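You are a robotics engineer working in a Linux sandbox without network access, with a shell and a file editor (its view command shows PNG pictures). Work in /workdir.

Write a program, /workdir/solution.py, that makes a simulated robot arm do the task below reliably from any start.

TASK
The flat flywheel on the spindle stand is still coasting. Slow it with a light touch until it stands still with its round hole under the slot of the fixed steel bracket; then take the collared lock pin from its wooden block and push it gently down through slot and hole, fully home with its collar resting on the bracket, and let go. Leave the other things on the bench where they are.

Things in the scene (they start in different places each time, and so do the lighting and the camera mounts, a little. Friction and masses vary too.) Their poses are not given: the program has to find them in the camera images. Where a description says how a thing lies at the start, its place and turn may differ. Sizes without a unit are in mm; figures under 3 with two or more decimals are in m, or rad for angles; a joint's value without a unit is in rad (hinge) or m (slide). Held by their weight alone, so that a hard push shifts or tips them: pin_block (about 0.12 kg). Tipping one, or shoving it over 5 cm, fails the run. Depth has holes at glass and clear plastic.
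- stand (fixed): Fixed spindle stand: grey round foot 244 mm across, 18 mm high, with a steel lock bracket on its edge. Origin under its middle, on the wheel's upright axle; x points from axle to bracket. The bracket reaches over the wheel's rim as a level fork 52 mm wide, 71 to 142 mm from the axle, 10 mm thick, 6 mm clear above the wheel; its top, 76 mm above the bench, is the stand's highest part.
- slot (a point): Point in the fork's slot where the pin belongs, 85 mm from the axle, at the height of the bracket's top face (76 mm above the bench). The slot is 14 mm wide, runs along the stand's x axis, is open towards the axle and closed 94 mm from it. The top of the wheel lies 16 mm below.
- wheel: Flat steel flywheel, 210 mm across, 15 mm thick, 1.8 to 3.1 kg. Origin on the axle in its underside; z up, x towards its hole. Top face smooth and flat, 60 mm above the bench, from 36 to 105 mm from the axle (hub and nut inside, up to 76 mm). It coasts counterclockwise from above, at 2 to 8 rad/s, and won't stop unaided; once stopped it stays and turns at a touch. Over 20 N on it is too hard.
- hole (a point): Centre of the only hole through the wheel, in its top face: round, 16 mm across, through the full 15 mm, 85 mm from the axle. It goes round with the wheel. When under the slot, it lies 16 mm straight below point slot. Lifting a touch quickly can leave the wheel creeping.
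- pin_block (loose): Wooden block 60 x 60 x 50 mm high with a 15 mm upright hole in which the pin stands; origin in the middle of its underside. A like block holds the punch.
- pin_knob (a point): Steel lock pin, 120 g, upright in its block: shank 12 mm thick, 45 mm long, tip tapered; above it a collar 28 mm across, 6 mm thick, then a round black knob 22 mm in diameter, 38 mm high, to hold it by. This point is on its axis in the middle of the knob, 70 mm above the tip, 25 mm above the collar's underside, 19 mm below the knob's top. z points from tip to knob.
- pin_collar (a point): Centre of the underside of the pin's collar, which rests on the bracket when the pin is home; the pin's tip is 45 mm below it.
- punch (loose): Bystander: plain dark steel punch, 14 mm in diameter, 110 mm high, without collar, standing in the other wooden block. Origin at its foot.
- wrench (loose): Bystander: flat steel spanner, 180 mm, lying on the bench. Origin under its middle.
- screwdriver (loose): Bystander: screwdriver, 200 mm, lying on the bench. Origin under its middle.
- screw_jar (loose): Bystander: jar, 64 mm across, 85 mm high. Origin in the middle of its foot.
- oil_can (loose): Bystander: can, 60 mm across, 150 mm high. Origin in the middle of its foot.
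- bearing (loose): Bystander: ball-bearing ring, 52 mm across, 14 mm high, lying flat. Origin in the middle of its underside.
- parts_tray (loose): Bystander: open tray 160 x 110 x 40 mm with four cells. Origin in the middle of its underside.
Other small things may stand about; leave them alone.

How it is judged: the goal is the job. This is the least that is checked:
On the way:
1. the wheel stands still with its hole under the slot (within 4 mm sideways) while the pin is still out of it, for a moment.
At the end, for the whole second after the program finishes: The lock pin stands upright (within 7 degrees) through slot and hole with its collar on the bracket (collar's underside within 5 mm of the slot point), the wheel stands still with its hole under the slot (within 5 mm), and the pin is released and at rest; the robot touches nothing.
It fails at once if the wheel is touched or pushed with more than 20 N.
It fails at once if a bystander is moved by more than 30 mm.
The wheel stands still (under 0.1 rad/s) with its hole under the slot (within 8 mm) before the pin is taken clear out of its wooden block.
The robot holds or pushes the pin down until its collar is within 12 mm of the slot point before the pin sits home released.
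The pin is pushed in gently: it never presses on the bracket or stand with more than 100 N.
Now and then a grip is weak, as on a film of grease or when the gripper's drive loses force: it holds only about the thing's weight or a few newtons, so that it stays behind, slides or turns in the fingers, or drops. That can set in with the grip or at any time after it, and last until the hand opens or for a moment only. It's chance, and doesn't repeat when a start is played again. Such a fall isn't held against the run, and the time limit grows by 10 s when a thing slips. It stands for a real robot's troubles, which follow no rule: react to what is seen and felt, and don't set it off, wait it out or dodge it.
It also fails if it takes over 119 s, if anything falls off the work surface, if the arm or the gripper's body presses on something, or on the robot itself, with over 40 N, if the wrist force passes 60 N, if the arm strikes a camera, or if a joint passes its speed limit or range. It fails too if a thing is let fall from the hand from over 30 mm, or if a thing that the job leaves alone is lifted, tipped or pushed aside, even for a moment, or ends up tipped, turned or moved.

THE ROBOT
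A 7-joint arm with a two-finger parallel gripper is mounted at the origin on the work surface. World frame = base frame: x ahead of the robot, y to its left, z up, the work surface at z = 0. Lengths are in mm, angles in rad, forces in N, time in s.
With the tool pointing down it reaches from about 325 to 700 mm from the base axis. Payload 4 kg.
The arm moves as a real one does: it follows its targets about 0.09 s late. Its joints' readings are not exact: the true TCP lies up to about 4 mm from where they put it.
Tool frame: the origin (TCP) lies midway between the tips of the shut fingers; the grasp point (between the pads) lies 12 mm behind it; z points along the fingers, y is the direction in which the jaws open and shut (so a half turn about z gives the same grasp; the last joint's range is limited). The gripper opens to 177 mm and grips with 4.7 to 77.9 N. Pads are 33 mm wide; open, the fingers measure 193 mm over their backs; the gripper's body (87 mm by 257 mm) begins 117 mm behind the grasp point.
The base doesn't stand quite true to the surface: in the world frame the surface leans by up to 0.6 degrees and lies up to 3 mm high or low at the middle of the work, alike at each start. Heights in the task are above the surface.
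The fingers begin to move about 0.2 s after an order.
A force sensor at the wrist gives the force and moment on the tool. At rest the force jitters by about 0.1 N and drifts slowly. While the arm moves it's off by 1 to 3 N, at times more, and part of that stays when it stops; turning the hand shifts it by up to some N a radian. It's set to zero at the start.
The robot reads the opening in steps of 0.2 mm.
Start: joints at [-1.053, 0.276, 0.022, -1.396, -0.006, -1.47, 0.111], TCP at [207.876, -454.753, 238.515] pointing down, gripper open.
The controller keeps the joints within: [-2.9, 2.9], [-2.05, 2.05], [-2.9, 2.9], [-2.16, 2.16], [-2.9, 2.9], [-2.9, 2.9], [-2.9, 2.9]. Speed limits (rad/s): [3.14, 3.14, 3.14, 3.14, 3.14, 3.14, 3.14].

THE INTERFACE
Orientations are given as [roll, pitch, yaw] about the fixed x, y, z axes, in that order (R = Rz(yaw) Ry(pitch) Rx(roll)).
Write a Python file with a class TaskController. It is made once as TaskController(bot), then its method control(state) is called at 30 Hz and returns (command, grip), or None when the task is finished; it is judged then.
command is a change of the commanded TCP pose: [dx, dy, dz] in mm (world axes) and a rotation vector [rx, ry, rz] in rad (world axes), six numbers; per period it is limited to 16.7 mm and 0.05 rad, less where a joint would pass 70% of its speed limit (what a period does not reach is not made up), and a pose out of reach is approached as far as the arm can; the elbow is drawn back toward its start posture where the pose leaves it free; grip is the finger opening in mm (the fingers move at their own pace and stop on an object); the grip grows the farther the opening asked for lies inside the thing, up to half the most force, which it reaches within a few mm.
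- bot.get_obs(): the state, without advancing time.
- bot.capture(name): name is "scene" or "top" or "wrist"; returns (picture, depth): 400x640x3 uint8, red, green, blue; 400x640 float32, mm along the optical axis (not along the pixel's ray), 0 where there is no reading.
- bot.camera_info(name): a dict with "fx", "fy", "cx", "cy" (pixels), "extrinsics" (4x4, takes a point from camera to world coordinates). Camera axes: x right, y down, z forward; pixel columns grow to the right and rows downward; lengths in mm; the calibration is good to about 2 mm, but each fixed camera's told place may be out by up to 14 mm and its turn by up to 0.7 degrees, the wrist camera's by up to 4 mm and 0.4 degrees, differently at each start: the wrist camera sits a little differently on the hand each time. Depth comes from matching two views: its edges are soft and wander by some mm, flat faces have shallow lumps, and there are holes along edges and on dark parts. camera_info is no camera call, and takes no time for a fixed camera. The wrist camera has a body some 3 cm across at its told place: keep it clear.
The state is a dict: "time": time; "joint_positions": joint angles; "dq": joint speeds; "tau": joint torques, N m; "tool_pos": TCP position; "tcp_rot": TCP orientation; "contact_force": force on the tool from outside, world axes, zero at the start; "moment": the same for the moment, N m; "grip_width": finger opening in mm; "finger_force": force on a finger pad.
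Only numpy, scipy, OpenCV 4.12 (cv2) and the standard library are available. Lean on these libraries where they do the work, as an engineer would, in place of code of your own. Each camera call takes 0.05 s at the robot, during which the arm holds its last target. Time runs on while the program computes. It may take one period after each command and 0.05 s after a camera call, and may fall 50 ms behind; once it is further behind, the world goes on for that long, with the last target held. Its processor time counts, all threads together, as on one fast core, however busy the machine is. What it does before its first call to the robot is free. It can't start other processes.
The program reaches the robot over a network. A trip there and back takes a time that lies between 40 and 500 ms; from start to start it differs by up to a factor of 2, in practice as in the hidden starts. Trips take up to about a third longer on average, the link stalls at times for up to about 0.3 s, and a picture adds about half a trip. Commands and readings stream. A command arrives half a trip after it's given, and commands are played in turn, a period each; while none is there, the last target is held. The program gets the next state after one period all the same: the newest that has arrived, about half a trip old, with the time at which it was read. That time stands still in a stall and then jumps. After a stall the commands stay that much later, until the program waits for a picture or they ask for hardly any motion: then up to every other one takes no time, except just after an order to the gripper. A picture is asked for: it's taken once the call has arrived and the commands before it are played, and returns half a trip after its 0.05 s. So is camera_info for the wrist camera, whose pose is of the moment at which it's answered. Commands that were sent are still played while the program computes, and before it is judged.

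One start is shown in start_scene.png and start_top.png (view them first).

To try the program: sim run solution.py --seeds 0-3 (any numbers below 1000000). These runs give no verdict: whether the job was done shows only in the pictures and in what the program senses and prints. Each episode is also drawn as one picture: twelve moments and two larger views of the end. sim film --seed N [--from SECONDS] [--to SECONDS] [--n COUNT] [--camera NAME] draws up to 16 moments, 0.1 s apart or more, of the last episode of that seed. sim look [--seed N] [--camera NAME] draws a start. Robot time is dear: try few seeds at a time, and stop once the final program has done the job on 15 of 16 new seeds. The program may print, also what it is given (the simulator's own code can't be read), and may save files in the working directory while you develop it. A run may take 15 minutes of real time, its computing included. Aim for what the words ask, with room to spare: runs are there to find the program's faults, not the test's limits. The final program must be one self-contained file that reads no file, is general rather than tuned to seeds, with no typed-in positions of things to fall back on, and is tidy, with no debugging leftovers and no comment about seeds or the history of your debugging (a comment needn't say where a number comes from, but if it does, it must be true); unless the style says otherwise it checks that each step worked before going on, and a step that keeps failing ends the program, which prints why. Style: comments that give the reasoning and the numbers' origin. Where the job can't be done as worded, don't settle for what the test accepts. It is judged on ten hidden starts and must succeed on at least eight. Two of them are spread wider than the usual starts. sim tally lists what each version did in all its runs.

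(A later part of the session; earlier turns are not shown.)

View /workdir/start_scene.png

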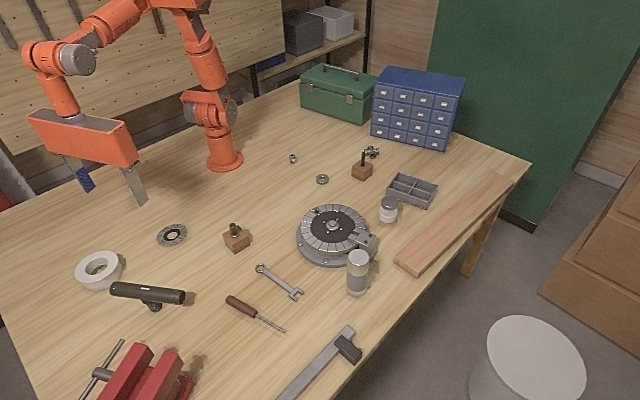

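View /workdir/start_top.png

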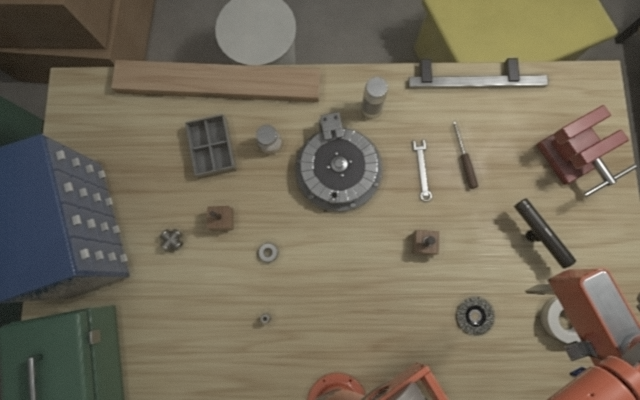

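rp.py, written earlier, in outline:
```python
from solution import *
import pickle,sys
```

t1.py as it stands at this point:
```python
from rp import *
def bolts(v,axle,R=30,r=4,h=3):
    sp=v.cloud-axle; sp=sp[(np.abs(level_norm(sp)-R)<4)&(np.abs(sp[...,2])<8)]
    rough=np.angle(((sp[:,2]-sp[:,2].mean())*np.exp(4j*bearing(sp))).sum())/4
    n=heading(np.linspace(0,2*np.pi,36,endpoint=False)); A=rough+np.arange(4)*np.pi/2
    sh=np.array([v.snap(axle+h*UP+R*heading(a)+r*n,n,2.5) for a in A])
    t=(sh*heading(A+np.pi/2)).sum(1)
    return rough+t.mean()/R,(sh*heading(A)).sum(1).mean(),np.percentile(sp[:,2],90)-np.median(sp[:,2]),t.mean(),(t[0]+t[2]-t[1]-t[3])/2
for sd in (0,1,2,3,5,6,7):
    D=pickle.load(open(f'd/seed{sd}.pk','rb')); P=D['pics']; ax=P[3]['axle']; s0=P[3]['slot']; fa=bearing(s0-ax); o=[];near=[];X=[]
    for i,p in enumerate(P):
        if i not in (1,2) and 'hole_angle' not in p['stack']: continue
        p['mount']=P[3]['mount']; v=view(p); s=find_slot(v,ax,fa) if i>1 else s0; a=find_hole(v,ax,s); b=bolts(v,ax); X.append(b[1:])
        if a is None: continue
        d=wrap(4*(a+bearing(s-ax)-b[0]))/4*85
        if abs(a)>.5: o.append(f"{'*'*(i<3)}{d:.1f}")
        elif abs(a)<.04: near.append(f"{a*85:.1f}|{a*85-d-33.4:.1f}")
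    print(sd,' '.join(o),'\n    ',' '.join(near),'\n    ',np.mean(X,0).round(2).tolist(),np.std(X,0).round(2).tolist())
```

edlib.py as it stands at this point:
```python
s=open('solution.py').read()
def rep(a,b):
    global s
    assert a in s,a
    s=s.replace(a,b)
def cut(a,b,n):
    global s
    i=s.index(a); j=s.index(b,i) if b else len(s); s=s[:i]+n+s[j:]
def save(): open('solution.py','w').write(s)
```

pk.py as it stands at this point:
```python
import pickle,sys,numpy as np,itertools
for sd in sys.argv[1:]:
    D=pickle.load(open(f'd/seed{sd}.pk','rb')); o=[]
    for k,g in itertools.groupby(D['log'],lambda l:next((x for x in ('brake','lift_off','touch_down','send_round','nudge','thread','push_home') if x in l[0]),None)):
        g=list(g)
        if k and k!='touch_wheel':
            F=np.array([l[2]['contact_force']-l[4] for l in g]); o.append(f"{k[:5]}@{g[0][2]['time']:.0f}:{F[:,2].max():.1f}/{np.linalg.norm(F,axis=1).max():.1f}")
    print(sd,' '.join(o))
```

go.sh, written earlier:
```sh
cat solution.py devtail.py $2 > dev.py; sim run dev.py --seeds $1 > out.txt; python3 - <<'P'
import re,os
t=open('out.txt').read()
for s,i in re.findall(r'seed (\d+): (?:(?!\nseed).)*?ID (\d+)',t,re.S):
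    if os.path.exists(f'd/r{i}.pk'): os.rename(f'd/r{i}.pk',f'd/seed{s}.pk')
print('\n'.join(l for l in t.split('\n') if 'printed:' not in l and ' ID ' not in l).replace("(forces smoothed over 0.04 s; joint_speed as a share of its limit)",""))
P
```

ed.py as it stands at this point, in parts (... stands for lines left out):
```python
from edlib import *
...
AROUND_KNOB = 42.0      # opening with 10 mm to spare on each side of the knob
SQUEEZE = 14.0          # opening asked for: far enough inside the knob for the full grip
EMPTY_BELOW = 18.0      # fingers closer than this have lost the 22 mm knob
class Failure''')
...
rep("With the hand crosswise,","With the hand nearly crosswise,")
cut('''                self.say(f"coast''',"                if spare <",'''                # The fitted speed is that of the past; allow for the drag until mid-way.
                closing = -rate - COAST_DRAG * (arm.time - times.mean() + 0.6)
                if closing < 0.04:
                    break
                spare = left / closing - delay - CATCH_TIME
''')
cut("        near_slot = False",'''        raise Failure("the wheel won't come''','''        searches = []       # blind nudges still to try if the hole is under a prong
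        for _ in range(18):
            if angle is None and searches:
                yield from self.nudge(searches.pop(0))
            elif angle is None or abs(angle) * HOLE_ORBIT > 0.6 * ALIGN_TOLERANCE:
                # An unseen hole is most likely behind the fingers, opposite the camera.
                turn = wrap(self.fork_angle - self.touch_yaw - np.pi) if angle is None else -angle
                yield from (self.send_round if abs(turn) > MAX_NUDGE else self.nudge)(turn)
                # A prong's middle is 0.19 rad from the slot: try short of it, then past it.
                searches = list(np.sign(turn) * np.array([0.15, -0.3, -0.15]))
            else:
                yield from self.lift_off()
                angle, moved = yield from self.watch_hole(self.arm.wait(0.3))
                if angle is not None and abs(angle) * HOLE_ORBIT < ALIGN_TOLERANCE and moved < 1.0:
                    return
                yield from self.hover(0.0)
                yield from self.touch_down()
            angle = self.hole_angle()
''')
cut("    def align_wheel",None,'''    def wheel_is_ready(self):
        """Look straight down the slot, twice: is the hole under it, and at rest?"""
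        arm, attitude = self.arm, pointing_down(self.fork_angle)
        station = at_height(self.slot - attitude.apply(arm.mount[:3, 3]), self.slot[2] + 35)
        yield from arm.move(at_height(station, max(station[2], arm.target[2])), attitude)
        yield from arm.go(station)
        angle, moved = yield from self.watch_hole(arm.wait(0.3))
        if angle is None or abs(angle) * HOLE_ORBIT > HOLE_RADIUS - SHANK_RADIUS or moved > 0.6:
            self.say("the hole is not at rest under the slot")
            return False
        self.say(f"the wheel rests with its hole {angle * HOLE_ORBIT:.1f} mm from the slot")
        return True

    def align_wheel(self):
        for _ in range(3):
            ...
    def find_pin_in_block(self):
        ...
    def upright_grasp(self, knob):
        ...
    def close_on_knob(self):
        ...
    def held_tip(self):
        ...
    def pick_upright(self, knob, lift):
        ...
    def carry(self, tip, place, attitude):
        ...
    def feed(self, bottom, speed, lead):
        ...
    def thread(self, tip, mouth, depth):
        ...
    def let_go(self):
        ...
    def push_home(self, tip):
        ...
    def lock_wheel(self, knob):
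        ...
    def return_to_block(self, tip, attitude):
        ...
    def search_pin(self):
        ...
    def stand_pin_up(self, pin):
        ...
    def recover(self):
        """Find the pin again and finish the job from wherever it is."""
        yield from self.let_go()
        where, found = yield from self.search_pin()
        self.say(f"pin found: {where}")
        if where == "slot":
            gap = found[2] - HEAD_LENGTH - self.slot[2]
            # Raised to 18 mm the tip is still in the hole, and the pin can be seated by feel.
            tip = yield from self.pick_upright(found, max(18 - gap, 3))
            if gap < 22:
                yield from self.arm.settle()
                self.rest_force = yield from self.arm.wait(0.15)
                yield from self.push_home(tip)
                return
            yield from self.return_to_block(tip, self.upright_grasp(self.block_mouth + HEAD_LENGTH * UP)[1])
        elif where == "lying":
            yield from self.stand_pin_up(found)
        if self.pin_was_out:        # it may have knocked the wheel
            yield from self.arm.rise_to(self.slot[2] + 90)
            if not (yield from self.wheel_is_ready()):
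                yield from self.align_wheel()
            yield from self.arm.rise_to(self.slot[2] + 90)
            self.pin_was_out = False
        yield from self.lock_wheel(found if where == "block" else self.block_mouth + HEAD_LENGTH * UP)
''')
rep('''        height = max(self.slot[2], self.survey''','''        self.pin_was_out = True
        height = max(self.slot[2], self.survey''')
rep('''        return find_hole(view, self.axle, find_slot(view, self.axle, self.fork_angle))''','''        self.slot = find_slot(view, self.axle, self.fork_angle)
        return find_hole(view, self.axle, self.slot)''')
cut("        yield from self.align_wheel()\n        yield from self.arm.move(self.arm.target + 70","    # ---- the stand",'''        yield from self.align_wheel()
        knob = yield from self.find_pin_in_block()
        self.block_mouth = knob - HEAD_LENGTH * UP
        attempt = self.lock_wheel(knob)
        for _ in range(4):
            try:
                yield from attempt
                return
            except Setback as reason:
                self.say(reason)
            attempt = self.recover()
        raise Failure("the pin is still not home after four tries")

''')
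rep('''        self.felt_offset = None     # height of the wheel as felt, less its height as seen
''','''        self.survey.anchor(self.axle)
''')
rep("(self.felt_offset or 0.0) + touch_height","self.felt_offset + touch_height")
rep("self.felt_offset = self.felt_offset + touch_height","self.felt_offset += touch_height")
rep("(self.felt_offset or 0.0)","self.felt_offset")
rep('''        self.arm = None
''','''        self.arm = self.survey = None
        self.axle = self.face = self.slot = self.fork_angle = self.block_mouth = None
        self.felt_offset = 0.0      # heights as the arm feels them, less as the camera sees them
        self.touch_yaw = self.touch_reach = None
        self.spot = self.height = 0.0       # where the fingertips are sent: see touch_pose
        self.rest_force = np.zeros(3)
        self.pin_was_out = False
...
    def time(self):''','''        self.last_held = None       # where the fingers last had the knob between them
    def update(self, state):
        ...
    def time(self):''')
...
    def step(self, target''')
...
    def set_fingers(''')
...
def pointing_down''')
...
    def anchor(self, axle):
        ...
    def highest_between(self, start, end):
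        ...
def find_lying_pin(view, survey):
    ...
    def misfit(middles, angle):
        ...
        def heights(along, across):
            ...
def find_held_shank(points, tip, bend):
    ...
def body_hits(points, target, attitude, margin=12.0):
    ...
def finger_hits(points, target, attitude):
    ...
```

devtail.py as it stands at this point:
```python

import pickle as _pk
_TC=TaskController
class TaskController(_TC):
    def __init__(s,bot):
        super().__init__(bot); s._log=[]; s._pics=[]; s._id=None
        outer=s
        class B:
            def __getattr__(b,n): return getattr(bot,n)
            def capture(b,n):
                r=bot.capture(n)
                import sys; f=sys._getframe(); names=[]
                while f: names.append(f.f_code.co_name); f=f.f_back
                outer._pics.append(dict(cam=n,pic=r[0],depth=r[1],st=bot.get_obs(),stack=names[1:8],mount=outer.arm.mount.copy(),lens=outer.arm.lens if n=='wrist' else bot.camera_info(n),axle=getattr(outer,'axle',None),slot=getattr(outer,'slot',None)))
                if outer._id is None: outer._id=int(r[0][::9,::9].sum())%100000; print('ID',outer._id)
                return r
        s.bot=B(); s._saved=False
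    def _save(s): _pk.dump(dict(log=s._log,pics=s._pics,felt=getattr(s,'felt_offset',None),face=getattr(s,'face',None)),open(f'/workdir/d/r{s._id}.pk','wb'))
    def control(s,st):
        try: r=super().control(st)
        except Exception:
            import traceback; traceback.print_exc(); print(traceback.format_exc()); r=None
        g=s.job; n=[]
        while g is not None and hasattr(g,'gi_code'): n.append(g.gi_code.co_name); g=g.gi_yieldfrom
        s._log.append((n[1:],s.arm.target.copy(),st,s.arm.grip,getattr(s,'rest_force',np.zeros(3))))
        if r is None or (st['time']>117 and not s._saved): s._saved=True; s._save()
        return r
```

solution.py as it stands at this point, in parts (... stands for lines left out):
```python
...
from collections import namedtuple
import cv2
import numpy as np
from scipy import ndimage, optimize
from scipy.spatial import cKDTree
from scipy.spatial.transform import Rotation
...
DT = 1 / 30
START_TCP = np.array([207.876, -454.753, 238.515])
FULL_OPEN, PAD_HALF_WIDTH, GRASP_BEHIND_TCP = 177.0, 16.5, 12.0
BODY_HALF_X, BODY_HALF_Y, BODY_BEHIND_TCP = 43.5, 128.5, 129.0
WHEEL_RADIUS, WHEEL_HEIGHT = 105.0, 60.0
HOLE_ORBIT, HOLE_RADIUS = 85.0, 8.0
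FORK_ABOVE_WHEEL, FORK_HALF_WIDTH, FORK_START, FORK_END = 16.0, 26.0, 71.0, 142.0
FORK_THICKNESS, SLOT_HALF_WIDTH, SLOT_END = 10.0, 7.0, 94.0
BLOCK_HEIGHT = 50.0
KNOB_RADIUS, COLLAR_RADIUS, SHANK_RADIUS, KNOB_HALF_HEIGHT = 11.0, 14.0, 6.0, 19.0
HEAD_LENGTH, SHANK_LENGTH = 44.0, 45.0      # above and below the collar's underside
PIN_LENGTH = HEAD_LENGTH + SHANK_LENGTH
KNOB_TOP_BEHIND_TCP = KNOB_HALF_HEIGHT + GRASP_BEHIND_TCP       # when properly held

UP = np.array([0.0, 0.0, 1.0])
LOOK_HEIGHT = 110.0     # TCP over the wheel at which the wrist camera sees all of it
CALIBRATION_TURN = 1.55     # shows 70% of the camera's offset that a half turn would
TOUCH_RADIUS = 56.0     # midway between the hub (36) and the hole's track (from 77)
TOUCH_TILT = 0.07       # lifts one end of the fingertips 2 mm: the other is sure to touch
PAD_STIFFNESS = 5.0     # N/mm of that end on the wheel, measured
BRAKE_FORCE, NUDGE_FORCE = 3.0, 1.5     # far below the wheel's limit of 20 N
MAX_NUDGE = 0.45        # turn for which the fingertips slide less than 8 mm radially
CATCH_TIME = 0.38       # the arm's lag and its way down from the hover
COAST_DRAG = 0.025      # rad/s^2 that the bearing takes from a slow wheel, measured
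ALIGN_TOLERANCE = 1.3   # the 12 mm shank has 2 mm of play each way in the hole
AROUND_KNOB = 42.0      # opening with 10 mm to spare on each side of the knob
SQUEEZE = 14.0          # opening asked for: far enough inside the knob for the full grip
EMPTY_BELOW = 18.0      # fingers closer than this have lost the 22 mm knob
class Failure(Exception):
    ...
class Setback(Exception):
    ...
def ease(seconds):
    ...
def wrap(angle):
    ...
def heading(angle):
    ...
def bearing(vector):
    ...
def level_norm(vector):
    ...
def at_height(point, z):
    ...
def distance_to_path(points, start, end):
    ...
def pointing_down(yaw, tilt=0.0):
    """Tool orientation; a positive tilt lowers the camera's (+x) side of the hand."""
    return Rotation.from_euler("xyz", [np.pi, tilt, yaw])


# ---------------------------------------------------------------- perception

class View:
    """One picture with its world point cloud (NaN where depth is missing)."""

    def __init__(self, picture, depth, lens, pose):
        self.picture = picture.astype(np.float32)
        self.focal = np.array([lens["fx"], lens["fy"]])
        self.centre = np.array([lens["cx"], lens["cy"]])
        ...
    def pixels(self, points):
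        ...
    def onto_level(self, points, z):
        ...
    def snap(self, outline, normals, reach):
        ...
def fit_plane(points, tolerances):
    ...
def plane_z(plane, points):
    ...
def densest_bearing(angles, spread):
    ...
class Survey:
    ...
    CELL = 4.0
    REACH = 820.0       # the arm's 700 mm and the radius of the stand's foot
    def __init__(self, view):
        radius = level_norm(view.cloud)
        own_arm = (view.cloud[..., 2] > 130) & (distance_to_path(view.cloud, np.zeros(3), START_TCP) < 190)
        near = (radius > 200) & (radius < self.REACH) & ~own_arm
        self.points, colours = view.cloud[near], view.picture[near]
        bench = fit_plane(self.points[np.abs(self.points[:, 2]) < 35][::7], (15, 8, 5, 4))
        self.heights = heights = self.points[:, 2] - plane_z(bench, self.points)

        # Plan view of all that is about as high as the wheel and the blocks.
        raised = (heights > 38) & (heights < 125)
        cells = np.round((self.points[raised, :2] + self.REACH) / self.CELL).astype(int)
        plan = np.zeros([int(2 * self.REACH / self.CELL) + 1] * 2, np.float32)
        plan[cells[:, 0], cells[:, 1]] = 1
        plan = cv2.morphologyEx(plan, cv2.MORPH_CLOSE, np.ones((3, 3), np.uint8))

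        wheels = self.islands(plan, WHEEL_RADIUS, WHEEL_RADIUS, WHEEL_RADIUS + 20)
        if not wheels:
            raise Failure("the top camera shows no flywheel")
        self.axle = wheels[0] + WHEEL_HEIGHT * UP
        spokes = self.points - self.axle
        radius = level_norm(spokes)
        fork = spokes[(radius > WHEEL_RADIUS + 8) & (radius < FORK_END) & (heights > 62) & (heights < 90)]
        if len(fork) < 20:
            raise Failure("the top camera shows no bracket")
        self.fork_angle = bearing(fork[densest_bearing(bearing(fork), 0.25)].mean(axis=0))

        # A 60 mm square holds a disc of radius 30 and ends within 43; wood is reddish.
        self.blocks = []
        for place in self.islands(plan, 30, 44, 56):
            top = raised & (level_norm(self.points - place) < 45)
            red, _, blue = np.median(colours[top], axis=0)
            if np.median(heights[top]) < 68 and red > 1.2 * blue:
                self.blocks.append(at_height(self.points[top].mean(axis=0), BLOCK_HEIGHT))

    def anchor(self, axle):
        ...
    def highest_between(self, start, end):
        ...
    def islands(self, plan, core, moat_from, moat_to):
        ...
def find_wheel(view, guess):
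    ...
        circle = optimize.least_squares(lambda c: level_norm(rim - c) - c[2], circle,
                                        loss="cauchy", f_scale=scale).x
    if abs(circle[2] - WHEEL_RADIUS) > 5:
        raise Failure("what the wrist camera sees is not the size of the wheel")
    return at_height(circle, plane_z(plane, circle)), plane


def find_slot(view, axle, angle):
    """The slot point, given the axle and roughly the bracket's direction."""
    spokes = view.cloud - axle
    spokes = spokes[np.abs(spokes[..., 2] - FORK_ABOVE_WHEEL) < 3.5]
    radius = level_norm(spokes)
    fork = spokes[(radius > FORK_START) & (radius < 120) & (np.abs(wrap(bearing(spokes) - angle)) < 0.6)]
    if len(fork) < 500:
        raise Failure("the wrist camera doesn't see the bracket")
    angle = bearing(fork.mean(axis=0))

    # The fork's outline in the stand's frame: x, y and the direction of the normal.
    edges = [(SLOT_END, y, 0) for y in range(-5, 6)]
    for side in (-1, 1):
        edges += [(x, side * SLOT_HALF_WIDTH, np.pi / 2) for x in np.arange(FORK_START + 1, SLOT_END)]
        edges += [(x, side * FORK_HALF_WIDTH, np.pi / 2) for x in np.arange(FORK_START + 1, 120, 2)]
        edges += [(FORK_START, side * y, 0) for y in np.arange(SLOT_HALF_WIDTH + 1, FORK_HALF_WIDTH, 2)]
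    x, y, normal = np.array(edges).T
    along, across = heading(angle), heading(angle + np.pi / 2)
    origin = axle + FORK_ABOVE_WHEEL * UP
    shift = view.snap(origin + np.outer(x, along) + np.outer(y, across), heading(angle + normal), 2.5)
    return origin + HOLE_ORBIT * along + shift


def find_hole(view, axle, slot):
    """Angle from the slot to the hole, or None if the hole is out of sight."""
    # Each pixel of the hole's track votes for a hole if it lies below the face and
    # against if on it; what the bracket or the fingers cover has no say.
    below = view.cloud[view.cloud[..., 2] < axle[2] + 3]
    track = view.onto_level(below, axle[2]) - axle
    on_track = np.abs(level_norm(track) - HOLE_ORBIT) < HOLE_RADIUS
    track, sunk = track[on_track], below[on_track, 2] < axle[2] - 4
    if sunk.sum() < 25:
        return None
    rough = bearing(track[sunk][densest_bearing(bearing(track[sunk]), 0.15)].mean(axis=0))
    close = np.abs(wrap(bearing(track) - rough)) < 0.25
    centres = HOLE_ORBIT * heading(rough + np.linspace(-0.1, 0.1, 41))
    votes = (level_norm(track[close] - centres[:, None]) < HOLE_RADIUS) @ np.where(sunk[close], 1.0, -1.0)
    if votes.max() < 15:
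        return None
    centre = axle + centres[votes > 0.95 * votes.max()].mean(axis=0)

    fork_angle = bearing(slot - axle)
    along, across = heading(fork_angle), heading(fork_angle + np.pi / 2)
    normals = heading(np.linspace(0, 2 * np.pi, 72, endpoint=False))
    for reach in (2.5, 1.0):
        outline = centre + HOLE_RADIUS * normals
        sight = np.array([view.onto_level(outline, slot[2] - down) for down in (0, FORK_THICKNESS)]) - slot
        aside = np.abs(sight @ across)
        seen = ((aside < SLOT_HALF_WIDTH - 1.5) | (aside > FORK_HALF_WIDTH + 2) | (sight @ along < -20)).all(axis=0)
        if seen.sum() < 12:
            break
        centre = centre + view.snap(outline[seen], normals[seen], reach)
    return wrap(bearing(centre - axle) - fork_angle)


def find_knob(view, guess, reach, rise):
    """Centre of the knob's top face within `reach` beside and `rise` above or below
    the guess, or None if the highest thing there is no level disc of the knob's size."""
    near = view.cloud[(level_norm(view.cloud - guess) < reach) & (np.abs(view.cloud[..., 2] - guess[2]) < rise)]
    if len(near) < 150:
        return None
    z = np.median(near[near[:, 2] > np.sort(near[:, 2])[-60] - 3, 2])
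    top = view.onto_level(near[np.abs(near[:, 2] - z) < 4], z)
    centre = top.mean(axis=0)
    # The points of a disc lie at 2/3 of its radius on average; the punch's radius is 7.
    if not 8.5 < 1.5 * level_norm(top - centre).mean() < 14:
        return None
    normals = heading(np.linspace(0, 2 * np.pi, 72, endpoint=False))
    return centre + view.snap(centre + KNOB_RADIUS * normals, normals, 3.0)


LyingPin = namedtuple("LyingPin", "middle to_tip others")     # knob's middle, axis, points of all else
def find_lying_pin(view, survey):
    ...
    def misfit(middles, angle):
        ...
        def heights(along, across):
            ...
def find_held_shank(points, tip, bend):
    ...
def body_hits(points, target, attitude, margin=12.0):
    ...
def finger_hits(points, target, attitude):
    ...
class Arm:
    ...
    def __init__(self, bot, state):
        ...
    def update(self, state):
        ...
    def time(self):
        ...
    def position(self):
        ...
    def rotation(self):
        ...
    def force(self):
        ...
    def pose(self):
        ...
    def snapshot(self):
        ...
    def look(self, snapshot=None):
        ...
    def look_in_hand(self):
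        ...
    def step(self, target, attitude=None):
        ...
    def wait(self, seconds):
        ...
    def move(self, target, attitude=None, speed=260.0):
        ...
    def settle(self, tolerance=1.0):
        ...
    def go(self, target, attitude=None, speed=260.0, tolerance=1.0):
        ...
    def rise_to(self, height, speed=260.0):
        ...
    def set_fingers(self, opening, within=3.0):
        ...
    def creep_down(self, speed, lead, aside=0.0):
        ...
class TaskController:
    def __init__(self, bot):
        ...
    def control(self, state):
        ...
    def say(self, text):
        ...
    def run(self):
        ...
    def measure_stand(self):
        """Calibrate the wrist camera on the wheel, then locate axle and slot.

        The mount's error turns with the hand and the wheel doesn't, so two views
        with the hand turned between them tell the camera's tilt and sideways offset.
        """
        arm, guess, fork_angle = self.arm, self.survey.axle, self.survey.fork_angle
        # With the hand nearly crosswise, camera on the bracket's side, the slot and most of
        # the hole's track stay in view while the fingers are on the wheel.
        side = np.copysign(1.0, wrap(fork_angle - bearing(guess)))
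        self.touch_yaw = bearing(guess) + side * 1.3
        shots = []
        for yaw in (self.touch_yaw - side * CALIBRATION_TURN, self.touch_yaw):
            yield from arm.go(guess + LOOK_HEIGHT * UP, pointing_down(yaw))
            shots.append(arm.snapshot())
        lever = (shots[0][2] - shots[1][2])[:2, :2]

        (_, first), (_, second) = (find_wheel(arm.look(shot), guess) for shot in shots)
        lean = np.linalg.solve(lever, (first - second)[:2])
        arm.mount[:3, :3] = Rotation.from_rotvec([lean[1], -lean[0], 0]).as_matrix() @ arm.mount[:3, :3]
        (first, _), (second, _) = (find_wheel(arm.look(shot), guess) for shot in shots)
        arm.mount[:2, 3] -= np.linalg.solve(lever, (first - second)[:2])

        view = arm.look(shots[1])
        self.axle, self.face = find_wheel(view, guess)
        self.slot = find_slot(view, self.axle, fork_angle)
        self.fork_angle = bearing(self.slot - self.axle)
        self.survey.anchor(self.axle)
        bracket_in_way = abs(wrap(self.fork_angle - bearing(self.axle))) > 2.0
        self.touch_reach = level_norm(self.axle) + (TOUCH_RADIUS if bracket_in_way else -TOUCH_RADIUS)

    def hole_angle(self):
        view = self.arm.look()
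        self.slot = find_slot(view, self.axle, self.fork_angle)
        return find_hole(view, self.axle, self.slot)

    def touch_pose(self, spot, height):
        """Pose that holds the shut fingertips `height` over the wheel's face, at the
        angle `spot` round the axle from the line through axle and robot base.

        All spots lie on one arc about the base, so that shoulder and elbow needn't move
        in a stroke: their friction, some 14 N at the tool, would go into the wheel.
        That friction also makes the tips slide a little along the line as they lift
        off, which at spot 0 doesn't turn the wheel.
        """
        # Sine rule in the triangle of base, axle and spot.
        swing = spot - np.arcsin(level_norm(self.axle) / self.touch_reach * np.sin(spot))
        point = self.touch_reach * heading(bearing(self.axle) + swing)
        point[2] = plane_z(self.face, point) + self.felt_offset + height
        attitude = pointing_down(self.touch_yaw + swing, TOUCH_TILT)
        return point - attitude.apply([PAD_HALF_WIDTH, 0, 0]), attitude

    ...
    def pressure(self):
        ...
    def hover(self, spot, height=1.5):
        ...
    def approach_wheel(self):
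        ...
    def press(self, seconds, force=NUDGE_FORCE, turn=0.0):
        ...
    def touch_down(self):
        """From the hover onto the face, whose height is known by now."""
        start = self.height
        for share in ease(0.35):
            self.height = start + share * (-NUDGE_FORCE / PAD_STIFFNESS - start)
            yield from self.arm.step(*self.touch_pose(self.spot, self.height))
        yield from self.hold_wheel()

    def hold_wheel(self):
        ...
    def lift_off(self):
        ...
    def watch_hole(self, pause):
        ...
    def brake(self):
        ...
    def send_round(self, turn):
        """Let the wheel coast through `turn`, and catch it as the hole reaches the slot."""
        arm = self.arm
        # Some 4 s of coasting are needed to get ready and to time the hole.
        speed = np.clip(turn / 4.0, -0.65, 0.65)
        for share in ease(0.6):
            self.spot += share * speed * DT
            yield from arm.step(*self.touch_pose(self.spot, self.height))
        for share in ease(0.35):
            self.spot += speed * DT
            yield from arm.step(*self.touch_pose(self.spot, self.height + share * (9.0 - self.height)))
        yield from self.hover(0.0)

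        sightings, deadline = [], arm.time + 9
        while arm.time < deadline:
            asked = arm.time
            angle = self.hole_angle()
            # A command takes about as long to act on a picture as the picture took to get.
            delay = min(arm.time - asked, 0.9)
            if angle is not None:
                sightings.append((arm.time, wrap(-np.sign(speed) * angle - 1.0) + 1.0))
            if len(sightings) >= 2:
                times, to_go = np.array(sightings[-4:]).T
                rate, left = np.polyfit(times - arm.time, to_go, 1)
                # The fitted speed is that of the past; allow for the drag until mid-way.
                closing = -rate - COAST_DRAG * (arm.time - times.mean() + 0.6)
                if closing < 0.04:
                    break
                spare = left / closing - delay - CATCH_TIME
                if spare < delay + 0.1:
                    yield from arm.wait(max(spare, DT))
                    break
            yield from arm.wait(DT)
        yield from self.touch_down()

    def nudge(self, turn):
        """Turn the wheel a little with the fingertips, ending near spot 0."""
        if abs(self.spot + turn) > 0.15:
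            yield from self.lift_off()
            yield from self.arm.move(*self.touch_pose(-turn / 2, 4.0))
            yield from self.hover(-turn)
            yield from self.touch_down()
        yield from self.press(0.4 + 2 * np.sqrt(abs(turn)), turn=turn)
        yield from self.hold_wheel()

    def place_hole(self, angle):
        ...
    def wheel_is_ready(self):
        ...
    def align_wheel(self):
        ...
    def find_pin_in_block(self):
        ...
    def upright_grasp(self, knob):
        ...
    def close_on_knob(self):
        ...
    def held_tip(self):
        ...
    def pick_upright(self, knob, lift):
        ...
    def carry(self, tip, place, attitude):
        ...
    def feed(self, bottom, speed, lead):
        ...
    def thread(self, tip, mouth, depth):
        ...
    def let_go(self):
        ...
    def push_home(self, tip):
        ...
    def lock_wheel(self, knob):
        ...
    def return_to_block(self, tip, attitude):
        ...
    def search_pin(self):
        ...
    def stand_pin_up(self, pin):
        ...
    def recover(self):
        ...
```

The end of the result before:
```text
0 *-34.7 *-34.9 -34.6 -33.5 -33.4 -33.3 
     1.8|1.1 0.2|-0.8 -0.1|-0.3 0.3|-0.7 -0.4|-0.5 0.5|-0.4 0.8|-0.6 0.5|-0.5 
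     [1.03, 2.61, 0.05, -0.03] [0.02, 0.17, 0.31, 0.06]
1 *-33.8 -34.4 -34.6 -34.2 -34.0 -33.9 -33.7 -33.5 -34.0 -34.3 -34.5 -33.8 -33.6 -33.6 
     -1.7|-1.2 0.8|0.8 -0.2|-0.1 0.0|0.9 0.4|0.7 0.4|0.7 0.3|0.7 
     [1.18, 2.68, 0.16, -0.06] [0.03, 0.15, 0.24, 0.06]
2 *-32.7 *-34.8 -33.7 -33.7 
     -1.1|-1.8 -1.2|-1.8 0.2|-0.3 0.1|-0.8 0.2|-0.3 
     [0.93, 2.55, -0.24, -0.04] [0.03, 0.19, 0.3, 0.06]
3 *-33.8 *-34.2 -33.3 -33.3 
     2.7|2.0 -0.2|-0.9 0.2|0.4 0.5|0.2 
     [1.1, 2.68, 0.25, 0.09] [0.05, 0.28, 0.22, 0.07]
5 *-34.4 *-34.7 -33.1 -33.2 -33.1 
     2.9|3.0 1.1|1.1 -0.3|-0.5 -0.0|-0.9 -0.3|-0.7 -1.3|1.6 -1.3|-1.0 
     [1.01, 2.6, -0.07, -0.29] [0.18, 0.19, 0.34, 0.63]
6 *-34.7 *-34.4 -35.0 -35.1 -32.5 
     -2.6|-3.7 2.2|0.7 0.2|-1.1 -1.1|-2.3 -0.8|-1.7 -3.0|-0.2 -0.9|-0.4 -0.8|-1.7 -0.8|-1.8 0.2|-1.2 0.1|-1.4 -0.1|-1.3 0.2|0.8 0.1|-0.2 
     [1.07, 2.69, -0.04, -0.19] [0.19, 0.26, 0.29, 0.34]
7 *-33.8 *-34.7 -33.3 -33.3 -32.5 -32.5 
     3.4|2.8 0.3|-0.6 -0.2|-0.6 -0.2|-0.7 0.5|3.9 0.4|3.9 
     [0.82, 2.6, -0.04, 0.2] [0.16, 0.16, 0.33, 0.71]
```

```bash
cd /workdir; cat > t1.py <<'E'
from rp import *
def bolts(v,axle,R=31,r=4,h=2.8):
    sp=v.cloud-axle; sp=sp[(np.abs(level_norm(sp)-R)<4)&(np.abs(sp[...,2])<8)]
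    rough=np.angle(((sp[:,2]-sp[:,2].mean())*np.exp(4j*bearing(sp))).sum())/4
    n=heading(np.linspace(0,2*np.pi,36,endpoint=False)); A=rough+np.arange(4)*np.pi/2
    sh=np.array([v.snap(axle+h*UP+R*heading(a)+r*n,n,2.5) for a in A])
    t=(sh*heading(A+np.pi/2)).sum(1).mean()
    return rough+t/R,axle+sh.mean(0),level_norm(sh-sh.mean(0)-t*heading(A+np.pi/2)).max()
for sd in (0,1,2,3,5,6,7):
    D=pickle.load(open(f'd/seed{sd}.pk','rb')); P=D['pics']; ax=P[3]['axle']; s0=P[3]['slot']; fa=bearing(s0-ax); o=[];near=[];X=[]
    for i,p in enumerate(P):
        if i not in (1,2) and 'hole_angle' not in p['stack']: continue
        p['mount']=P[3]['mount']; v=view(p); b,c,res=bolts(v,ax); s=find_slot(v,ax,fa) if i>1 else s0; a=find_hole(v,c,s); X.append(round(float(res),1))
        if i<4: print('   ',i,(c-ax).round(2).tolist(),end='')
        if a is None: continue
        d=wrap(4*(a+bearing(s-c)-b))/4*85
        if abs(a)>.5: o.append(f"{'*'*(i<3)}{d:.1f}")
        elif abs(a)<.04: near.append(f"{a*85:.1f}|{a*85-d-33.4:.1f}")
    print('\n',sd,' '.join(o),'\n    ',' '.join(near),'\n    ',X)
E
python3 t1.py
```

```text
    1 [-0.75, 1.0, 0.0]    2 [0.33, 1.2, 0.0]    3 [0.52, 2.17, 0.0]
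 0 *-34.1 *-33.8 -33.9 -33.9 -34.0 -33.9 
     1.9|2.8 0.1|1.0 0.2|1.2 0.4|1.2 0.7|1.3 0.6|1.2 0.9|1.3 0.5|1.3 
     [0.1, 0.1, 0.1, 0.1, 0.1, 0.2, 0.1, 0.1, 0.2, 0.2, 0.1, 0.2, 0.1, 0.1, 0.2, 0.1, 0.1, 0.1, 0.2, 0.2, 0.2, 0.1, 0.2, 0.2]
    1 [-1.1, 0.15, 0.0]    2 [0.0, -0.9, 0.0]    3 [0.35, 0.18, 0.0]
 1 *-34.0 -34.4 -34.5 -33.9 -33.7 -33.6 -33.5 -33.3 -33.8 -33.8 -34.3 -33.6 -33.5 -33.4 
     -1.7|-1.3 0.8|0.8 -0.3|-0.3 0.0|0.2 0.4|0.5 0.5|0.4 0.3|0.4 
     [0.2, 0.2, 0.3, 0.3, 0.3, 0.3, 0.3, 0.3, 0.3, 0.3, 0.3, 0.4, 0.2, 0.3, 0.3, 0.3, 0.2, 0.3, 0.3, 0.3, 0.3, 0.3, 0.3, 0.4, 0.3, 0.3, 0.3]
    1 [-1.12, 1.05, 0.0]    2 [0.12, 1.08, 0.0]    3 [0.25, 1.73, 0.0]
 2 *-34.2 *-34.0 -34.1 -34.0 
     -1.1|-0.3 -1.1|-0.3 0.2|1.0 0.1|0.9 0.2|1.1 
     [0.1, 0.1, 0.1, 0.2, 0.1, 0.1, 0.1, 0.1, 0.2, 0.1, 0.2, 0.1, 0.2, 0.1, 0.1, 0.1]
    1 [-0.83, 0.9, 0.0]    2 [-0.02, -0.08, 0.0]    3 [0.3, 0.75, 0.0]
 3 *-33.9 *-34.2 -34.0 -34.1 
     2.7|2.7 -0.1|-0.3 0.2|0.4 0.5|0.7 
     [0.2, 0.2, 0.2, 0.3, 0.2, 0.2, 0.2, 0.1, 0.2, 0.3, 0.2]
    1 [-0.85, 0.67, 0.0]    2 [-0.25, 1.12, 0.0]    3 [-0.2, 1.55, 0.0]
 5 *-34.3 *-33.8 -34.0 -34.3 -34.4 
     3.0|4.4 1.2|2.8 -0.3|0.7 -0.4|0.7 -0.3|0.7 -1.3|2.4 -1.1|0.5 
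     [0.1, 0.1, 0.1, 0.2, 0.1, 0.2, 0.2, 0.1, 0.2, 0.1, 0.2, 0.1, 2.7, 3.6]
    1 [-0.77, 0.38, 0.0]    2 [0.02, 0.83, 0.0]    3 [0.45, 2.17, 0.0]
 6 *-33.9 *-33.8 -33.2 -33.5 -34.3 
     -2.6|-1.6 2.2|3.0 0.2|1.2 -1.1|-0.0 -0.9|0.3 -3.0|1.1 -0.9|1.4 -0.8|0.4 -0.8|0.6 0.1|1.1 0.1|1.1 -0.3|0.8 0.2|2.0 0.2|3.0 
     [0.2, 0.2, 0.2, 0.2, 0.2, 0.3, 0.2, 0.2, 0.3, 0.2, 0.2, 0.2, 0.2, 0.2, 0.2, 0.3, 0.2, 1.2, 2.8, 0.2, 0.2, 0.2, 0.3, 0.2, 1.3, 2.8]
    1 [-0.55, 0.22, 0.0]    2 [0.18, 1.03, 0.0]    3 [-0.02, 2.17, 0.0]
 7 *-33.7 *-33.8 -34.1 -34.0 -34.1 -34.2 
     3.2|5.0 -0.1|1.7 -0.2|1.7 -0.2|1.6 -1.0|4.2 -0.6|3.1 
     [0.1, 0.2, 0.2, 0.2, 0.2, 0.2, 0.2, 0.2, 0.2, 0.2, 0.2, 0.3, 0.2, 0.2, 0.2, 0.3, 0.1, 0.1, 0.2, 0.2, 2.9, 1.9]
```

```bash
cd /workdir; cat > ed.py <<'E'
from edlib import *
cut("def find_slot","    # The fork's outline",'''def find_hub(view, axle):
    """The axle, and the wheel's angle but for quarter turns, from the four bolts round the
    hub, which the bracket never hides.  None unless they come out as a true square."""
    spokes = view.cloud - axle
    ring = spokes[(np.abs(level_norm(spokes) - BOLT_ORBIT) < BOLT_RADIUS) & (np.abs(spokes[..., 2]) < 8)]
    if len(ring) < 200:
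        return None
    rough = np.angle((ring[:, 2] - ring[:, 2].mean()) @ np.exp(4j * bearing(ring))) / 4
    angles = rough + np.arange(4) * np.pi / 2
    heads = axle + BOLT_HEIGHT * UP + BOLT_ORBIT * heading(angles)
    shifts = np.array([view.snap(head + BOLT_RADIUS * CIRCLE, CIRCLE, 3.5) for head in heads])
    tangents = heading(angles + np.pi / 2)
    turned = (shifts * tangents).sum(axis=1).mean()
    if level_norm(shifts - shifts.mean(axis=0) - turned * tangents).max() > 0.8:
        return None
    return axle + shifts.mean(axis=0), rough + turned / BOLT_ORBIT


def find_fork_angle(view, axle, guess):
    """The bracket's direction, from a view that shows all of it."""
    spokes = view.cloud - axle
    spokes = spokes[np.abs(spokes[..., 2] - FORK_ABOVE_WHEEL) < 3.5]
    radius = level_norm(spokes)
    fork = spokes[(radius > FORK_START) & (radius < 120) & (np.abs(wrap(bearing(spokes) - guess)) < 0.6)]
    if len(fork) < 500:
        raise Failure("the wrist camera doesn't see the bracket")
    return bearing(fork.mean(axis=0))


def find_slot(view, axle, angle):
    """The slot point, refined on the edges of the fork."""
''')
cut("def find_hole","def find_knob",'''def find_hole(view, axle):
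    """The hole's bearing from the axle (None if unseen), and whether it was seen whole.
    A hole seen whole is good to 0.3 mm, a partly covered one to a few mm."""
    # Each pixel of the hole's track votes for a hole if it lies below the face and
    # against if on it; what the bracket or the fingers cover has no say.
    below = view.cloud[view.cloud[..., 2] < axle[2] + 3]
    track = view.onto_level(below, axle[2]) - axle
    on_track = np.abs(level_norm(track) - HOLE_ORBIT) < HOLE_RADIUS
    track, sunk = track[on_track], below[on_track, 2] < axle[2] - 4
    if sunk.sum() < 25:
        return None, False
    rough = bearing(track[sunk][densest_bearing(bearing(track[sunk]), 0.15)].mean(axis=0))
    close = np.abs(wrap(bearing(track) - rough)) < 0.25
    centres = HOLE_ORBIT * heading(rough + np.linspace(-0.1, 0.1, 41))
    votes = (level_norm(track[close] - centres[:, None]) < HOLE_RADIUS) @ np.where(sunk[close], 1.0, -1.0)
    if votes.max() < 15:
        return None, False
    centre = centres[votes > 0.95 * votes.max()].mean(axis=0)

    surround = view.pixels(axle + centre + (HOLE_RADIUS + 3) * CIRCLE)
    heights = ndimage.map_coordinates(view.cloud[..., 2], surround.T[::-1], order=0, cval=np.inf)
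    whole = not (heights > axle[2] + 3).any()
    if whole:
        centre = centre + view.snap(axle + centre + HOLE_RADIUS * CIRCLE, CIRCLE, 3.0)
    return bearing(centre), whole


''')
rep('''    normals = heading(np.linspace(0, 2 * np.pi, 72, endpoint=False))
    return centre + view.snap(centre + KNOB_RADIUS * normals, normals, 3.0)''','''    return centre + view.snap(centre + KNOB_RADIUS * CIRCLE, CIRCLE, 3.0)''')
rep('''class View:''','''CIRCLE = heading(np.linspace(0, 2 * np.pi, 48, endpoint=False))


class View:''')
rep("UP = np.array","BOLT_ORBIT, BOLT_RADIUS, BOLT_HEIGHT = 31.0, 4.0, 2.8       # hub bolts, measured in pictures\n\nUP = np.array")
rep('''        side = np.copysign(1.0, wrap(fork_angle - bearing(guess)))
        self.touch_yaw = bearing(guess) + side * 1.3''','''        aslant = wrap(fork_angle - bearing(guess))
        side = np.copysign(1.0, aslant)
        self.touch_yaw = bearing(guess) + side * 1.05 + 0.45 * aslant''')
rep('''        # With the hand nearly crosswise, camera on the bracket's side, the slot and most of
        # the hole's track stay in view while the fingers are on the wheel.''','''        # This yaw keeps the slot about 80 mm ahead of the fingertips on the wheel, where
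        # the camera sees 100 mm, and most of the hole's track in view as well.''')
cut("        (first, _), (second, _) =","        self.fork_angle = bearing",'''        views = [arm.look(shot) for shot in shots]
        rims = [find_wheel(view, guess) for view in views]
        hubs = [find_hub(view, centre) for view, (centre, _) in zip(views, rims)]
        (first, _), (second, _) = hubs if all(hubs) else rims       # the rim is good to 1.5 mm
        offset = np.linalg.solve(lever, (first - second)[:2])
        arm.mount[:2, 3] -= offset

        view = arm.look(shots[1])
        self.axle = second - shots[1][2][:3, :2] @ offset
        self.face = rims[1][1]
        self.slot = find_slot(view, self.axle, find_fork_angle(view, self.axle, fork_angle))
''')
cut("    def hole_angle","    def touch_pose",'''    def hole_angle(self, snapshot=None):
        """Angle from the slot to the hole, or None if that can't be told.

        The hole is dim in the slot and hidden beside it, so its place among the hub's
        bolts is learnt whenever it is in the open, and the bolts give the fine angle.
        """
        view = self.arm.look(snapshot)
        axle, bolts = find_hub(view, self.axle) or (self.axle, None)
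        self.slot = find_slot(view, axle, self.fork_angle)
        fork = bearing(self.slot - axle)
        hole, whole = find_hole(view, axle)
        if whole and bolts is not None:
            self.hole_phases.append(4 * (hole - bolts))
        if bolts is None or not self.hole_phases:
            return None if hole is None else wrap(hole - fork)
        first = self.hole_phases[0]
        phase = first + np.median(wrap(np.array(self.hole_phases) - first))
        rough = fork if hole is None else hole
        angle = wrap(rough + wrap(4 * (bolts - rough) + phase) / 4 - fork)
        # An unseen hole may be under a prong; turning it to the slot will tell.
        return angle if hole is not None or 0.03 < abs(angle) < 0.38 else None

''')
rep('''TOUCH_RADIUS if bracket_in_way else -TOUCH_RADIUS)
''','''TOUCH_RADIUS if bracket_in_way else -TOUCH_RADIUS)
        for shot in shots + [None] * 4:
            if len(self.hole_phases) < 2:
                self.hole_angle(shot)
''')
rep("        self.pin_was_out = False\n        self.job","        self.hole_phases = []       # four times the angle from a hub bolt to the hole\n        self.pin_was_out = False\n        self.job")
cut("        searches = [] ","            else:\n                yield from self.lift_off()",'''        for _ in range(14):
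            if angle is None:       # most likely behind the fingers, opposite the camera
                yield from self.send_round(wrap(self.fork_angle - self.touch_yaw - np.pi))
            elif abs(angle) > MAX_NUDGE:
                yield from self.send_round(-angle)
            elif abs(angle) * HOLE_ORBIT > 0.6 * ALIGN_TOLERANCE:
                yield from self.nudge(-angle)
''')
rep('''        yield from arm.move(at_height(station, max(station[2], arm.target[2])), attitude)
        yield from arm.go(station)
''','''        yield from arm.move(at_height(station, max(station[2], arm.target[2])), attitude)
        arm.grip = 100.0        # for a free view of the bolts
        yield from arm.go(station)
        yield from arm.set_fingers(arm.grip, within=20)
''')
rep("ease(0.35):\n            self.spot += speed","ease(0.45):\n            self.spot += speed")
rep("(9.0 - self.height)","(7.5 - self.height)")
rep("ease(0.6):","ease(0.5):")
rep("Some 4 s of","Some 4.5 s of"); rep("turn / 4.0, -0.65, 0.65","turn / 4.5, -0.6, 0.6")
rep("abs(self.spot + turn) > 0.15","abs(self.spot + turn) > 0.2")
save()
E
python3 ed.py; sed -i "s/                outer._pics.append(/                if 'send_round' not in names and len(outer._pics)<50: outer._pics.append(/" devtail.py
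cat >> devtail.py <<'E'
    def hole_angle(s,shot=None):
        a=super().hole_angle(shot); import sys
        s.__dict__.setdefault('_h',[]).append(sys._getframe(1).f_code.co_name[0]+('-' if a is None else f'{a*85:.1f}')); return a
    def say(s,t):
        if s.__dict__.get('_h'): print('   ',' '.join(s._h)); s._h=[]
        super().say(t)
    def held_tip(s):
        t=super().held_tip(); s.__dict__.setdefault('_h',[]).append(f'tip{t[2]:.1f} felt{s.felt_offset:.1f}'); return t
E
bash go.sh 4,8-10; python3 pk.py 4 8 9 10
```

```text
seed 4: ran (55.23 s, 0.33 s of it while the program computed)
  peaks : {'wrist_N': 10.92, 'joint_speed': 0.43}
        m154.8 m258.7 w- w- s117.7 s86.5 p-12.4 p0.8 w0.4 w0.4 w0.3 w0.2
    [ 27.3 s] the wheel rests with its hole 0.2 mm from the slot
        tip-58.4 felt1.3 tip-58.3 felt1.3
    [ 53.7 s] the knob is [-0.8  0.7 -0.2] mm from its seated place
    [ 53.7 s] done: the pin is home
seed 8: ran (49.84 s, 0.33 s of it while the program computed)
  peaks : {'wrist_N': 12.67, 'joint_speed': 0.45}
        m-185.9 m-222.8 w164.3 w164.3 s75.3 s60.3 s46.8 s34.2 p-5.9 p1.3 p-0.1 w-0.3 w-0.4 w0.1 w0.3
    [ 27.7 s] the wheel rests with its hole 0.3 mm from the slot
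        tip-57.2 felt-0.3 tip-57.3 felt-0.3
    [ 48.4 s] the knob is [ 1.  -0.2  0.2] mm from its seated place
    [ 48.4 s] done: the pin is home
seed 9: ran (59.42 s, 0.32 s of it while the program computed)
  peaks : {'wrist_N': 9.04, 'joint_speed': 0.44}
        m197.5 m-192.3 m-65.5 m21.7 m118.5 w176.3 w176.4 s77.6 s59.3 s41.6 p0.4 w1.8 w1.8 p1.8 p0.3 w-0.6 w-0.5 w0.0 w0.1
    [ 34.8 s] the wheel rests with its hole 0.1 mm from the slot
        tip-58.1 felt0.3 tip-58.1 felt0.3
    [ 57.9 s] the knob is [0.1 0.3 0.8] mm from its seated place
    [ 57.9 s] done: the pin is home
seed 10: ran (97.73 s, 0.89 s of it while the program computed)
  peaks : {'wrist_N': 9.35, 'joint_speed': 0.42}
        m242.9 m35.9 m168.4 w222.8 w223.0 s39.1 s14.1 p-47.4 s-35.5 s-33.6 s-32.4 p-31.4
    [ 33.8 s] the fingertips have lost the wheel
        w3.5 w3.6
    [ 36.8 s] the hole is not at rest under the slot
        w3.7 w3.5 p2.0
    [ 50.6 s] the fingertips have lost the wheel
        w-11.1 w-11.6
    [ 53.5 s] the hole is not at rest under the slot
        w-10.8 w-10.9 p1.1 p1.2 p0.8 p-0.7 w-1.0 w-1.0 w-1.7 w-1.7
    [ 74.1 s] the wheel rests with its hole -1.7 mm from the slot
        tip-58.0 felt0.1 tip-58.0 felt0.1
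    [ 96.2 s] the knob is [-0.2  0.5 -0.6] mm from its seated place
    [ 96.2 s] done: the pin is home
seed 4 drawn, picture: /workdir/pics/film_31_4.png
seed 8 drawn, picture: /workdir/pics/film_31_8.png
seed 9 drawn, picture: /workdir/pics/film_31_9.png
seed 10 drawn, picture: /workdir/pics/film_31_10.png
4 run

4 brake@12:4.7/4.7 send_@14:4.7/4.8 touch@18:1.5/1.7 nudge@19:3.8/3.8 lift_@21:2.4/2.6 threa@41:0.6/1.8 push_@49:12.1/12.2
8 brake@11:4.5/4.5 send_@14:3.7/4.2 touch@18:1.3/1.4 nudge@19:2.9/3.5 lift_@22:2.1/2.2 threa@38:0.3/2.3 push_@44:12.8/13.7
9 brake@14:4.1/4.1 send_@16:4.0/4.2 touch@21:1.7/1.7 lift_@22:2.2/2.2 touch@26:1.3/1.4 nudge@27:2.6/2.6 lift_@29:2.6/2.6 threa@47:0.3/2.0 push_@53:10.3/10.4
10 brake@13:4.9/4.9 send_@14:5.5/5.7 touch@18:1.4/1.8 send_@19:2.4/2.5 touch@23:1.2/1.2 lift_@24:2.4/2.4 nudge@26:0.4/3.9 touch@27:1.9/1.9 nudge@28:6.7/8.7 brake@42:5.0/5.0 nudge@44:5.5/5.6 brake@59:4.8/4.8 nudge@61:5.1/5.4 lift_@69:2.4/2.6 threa@86:0.1/1.8 push_@92:10.3/10.4
```

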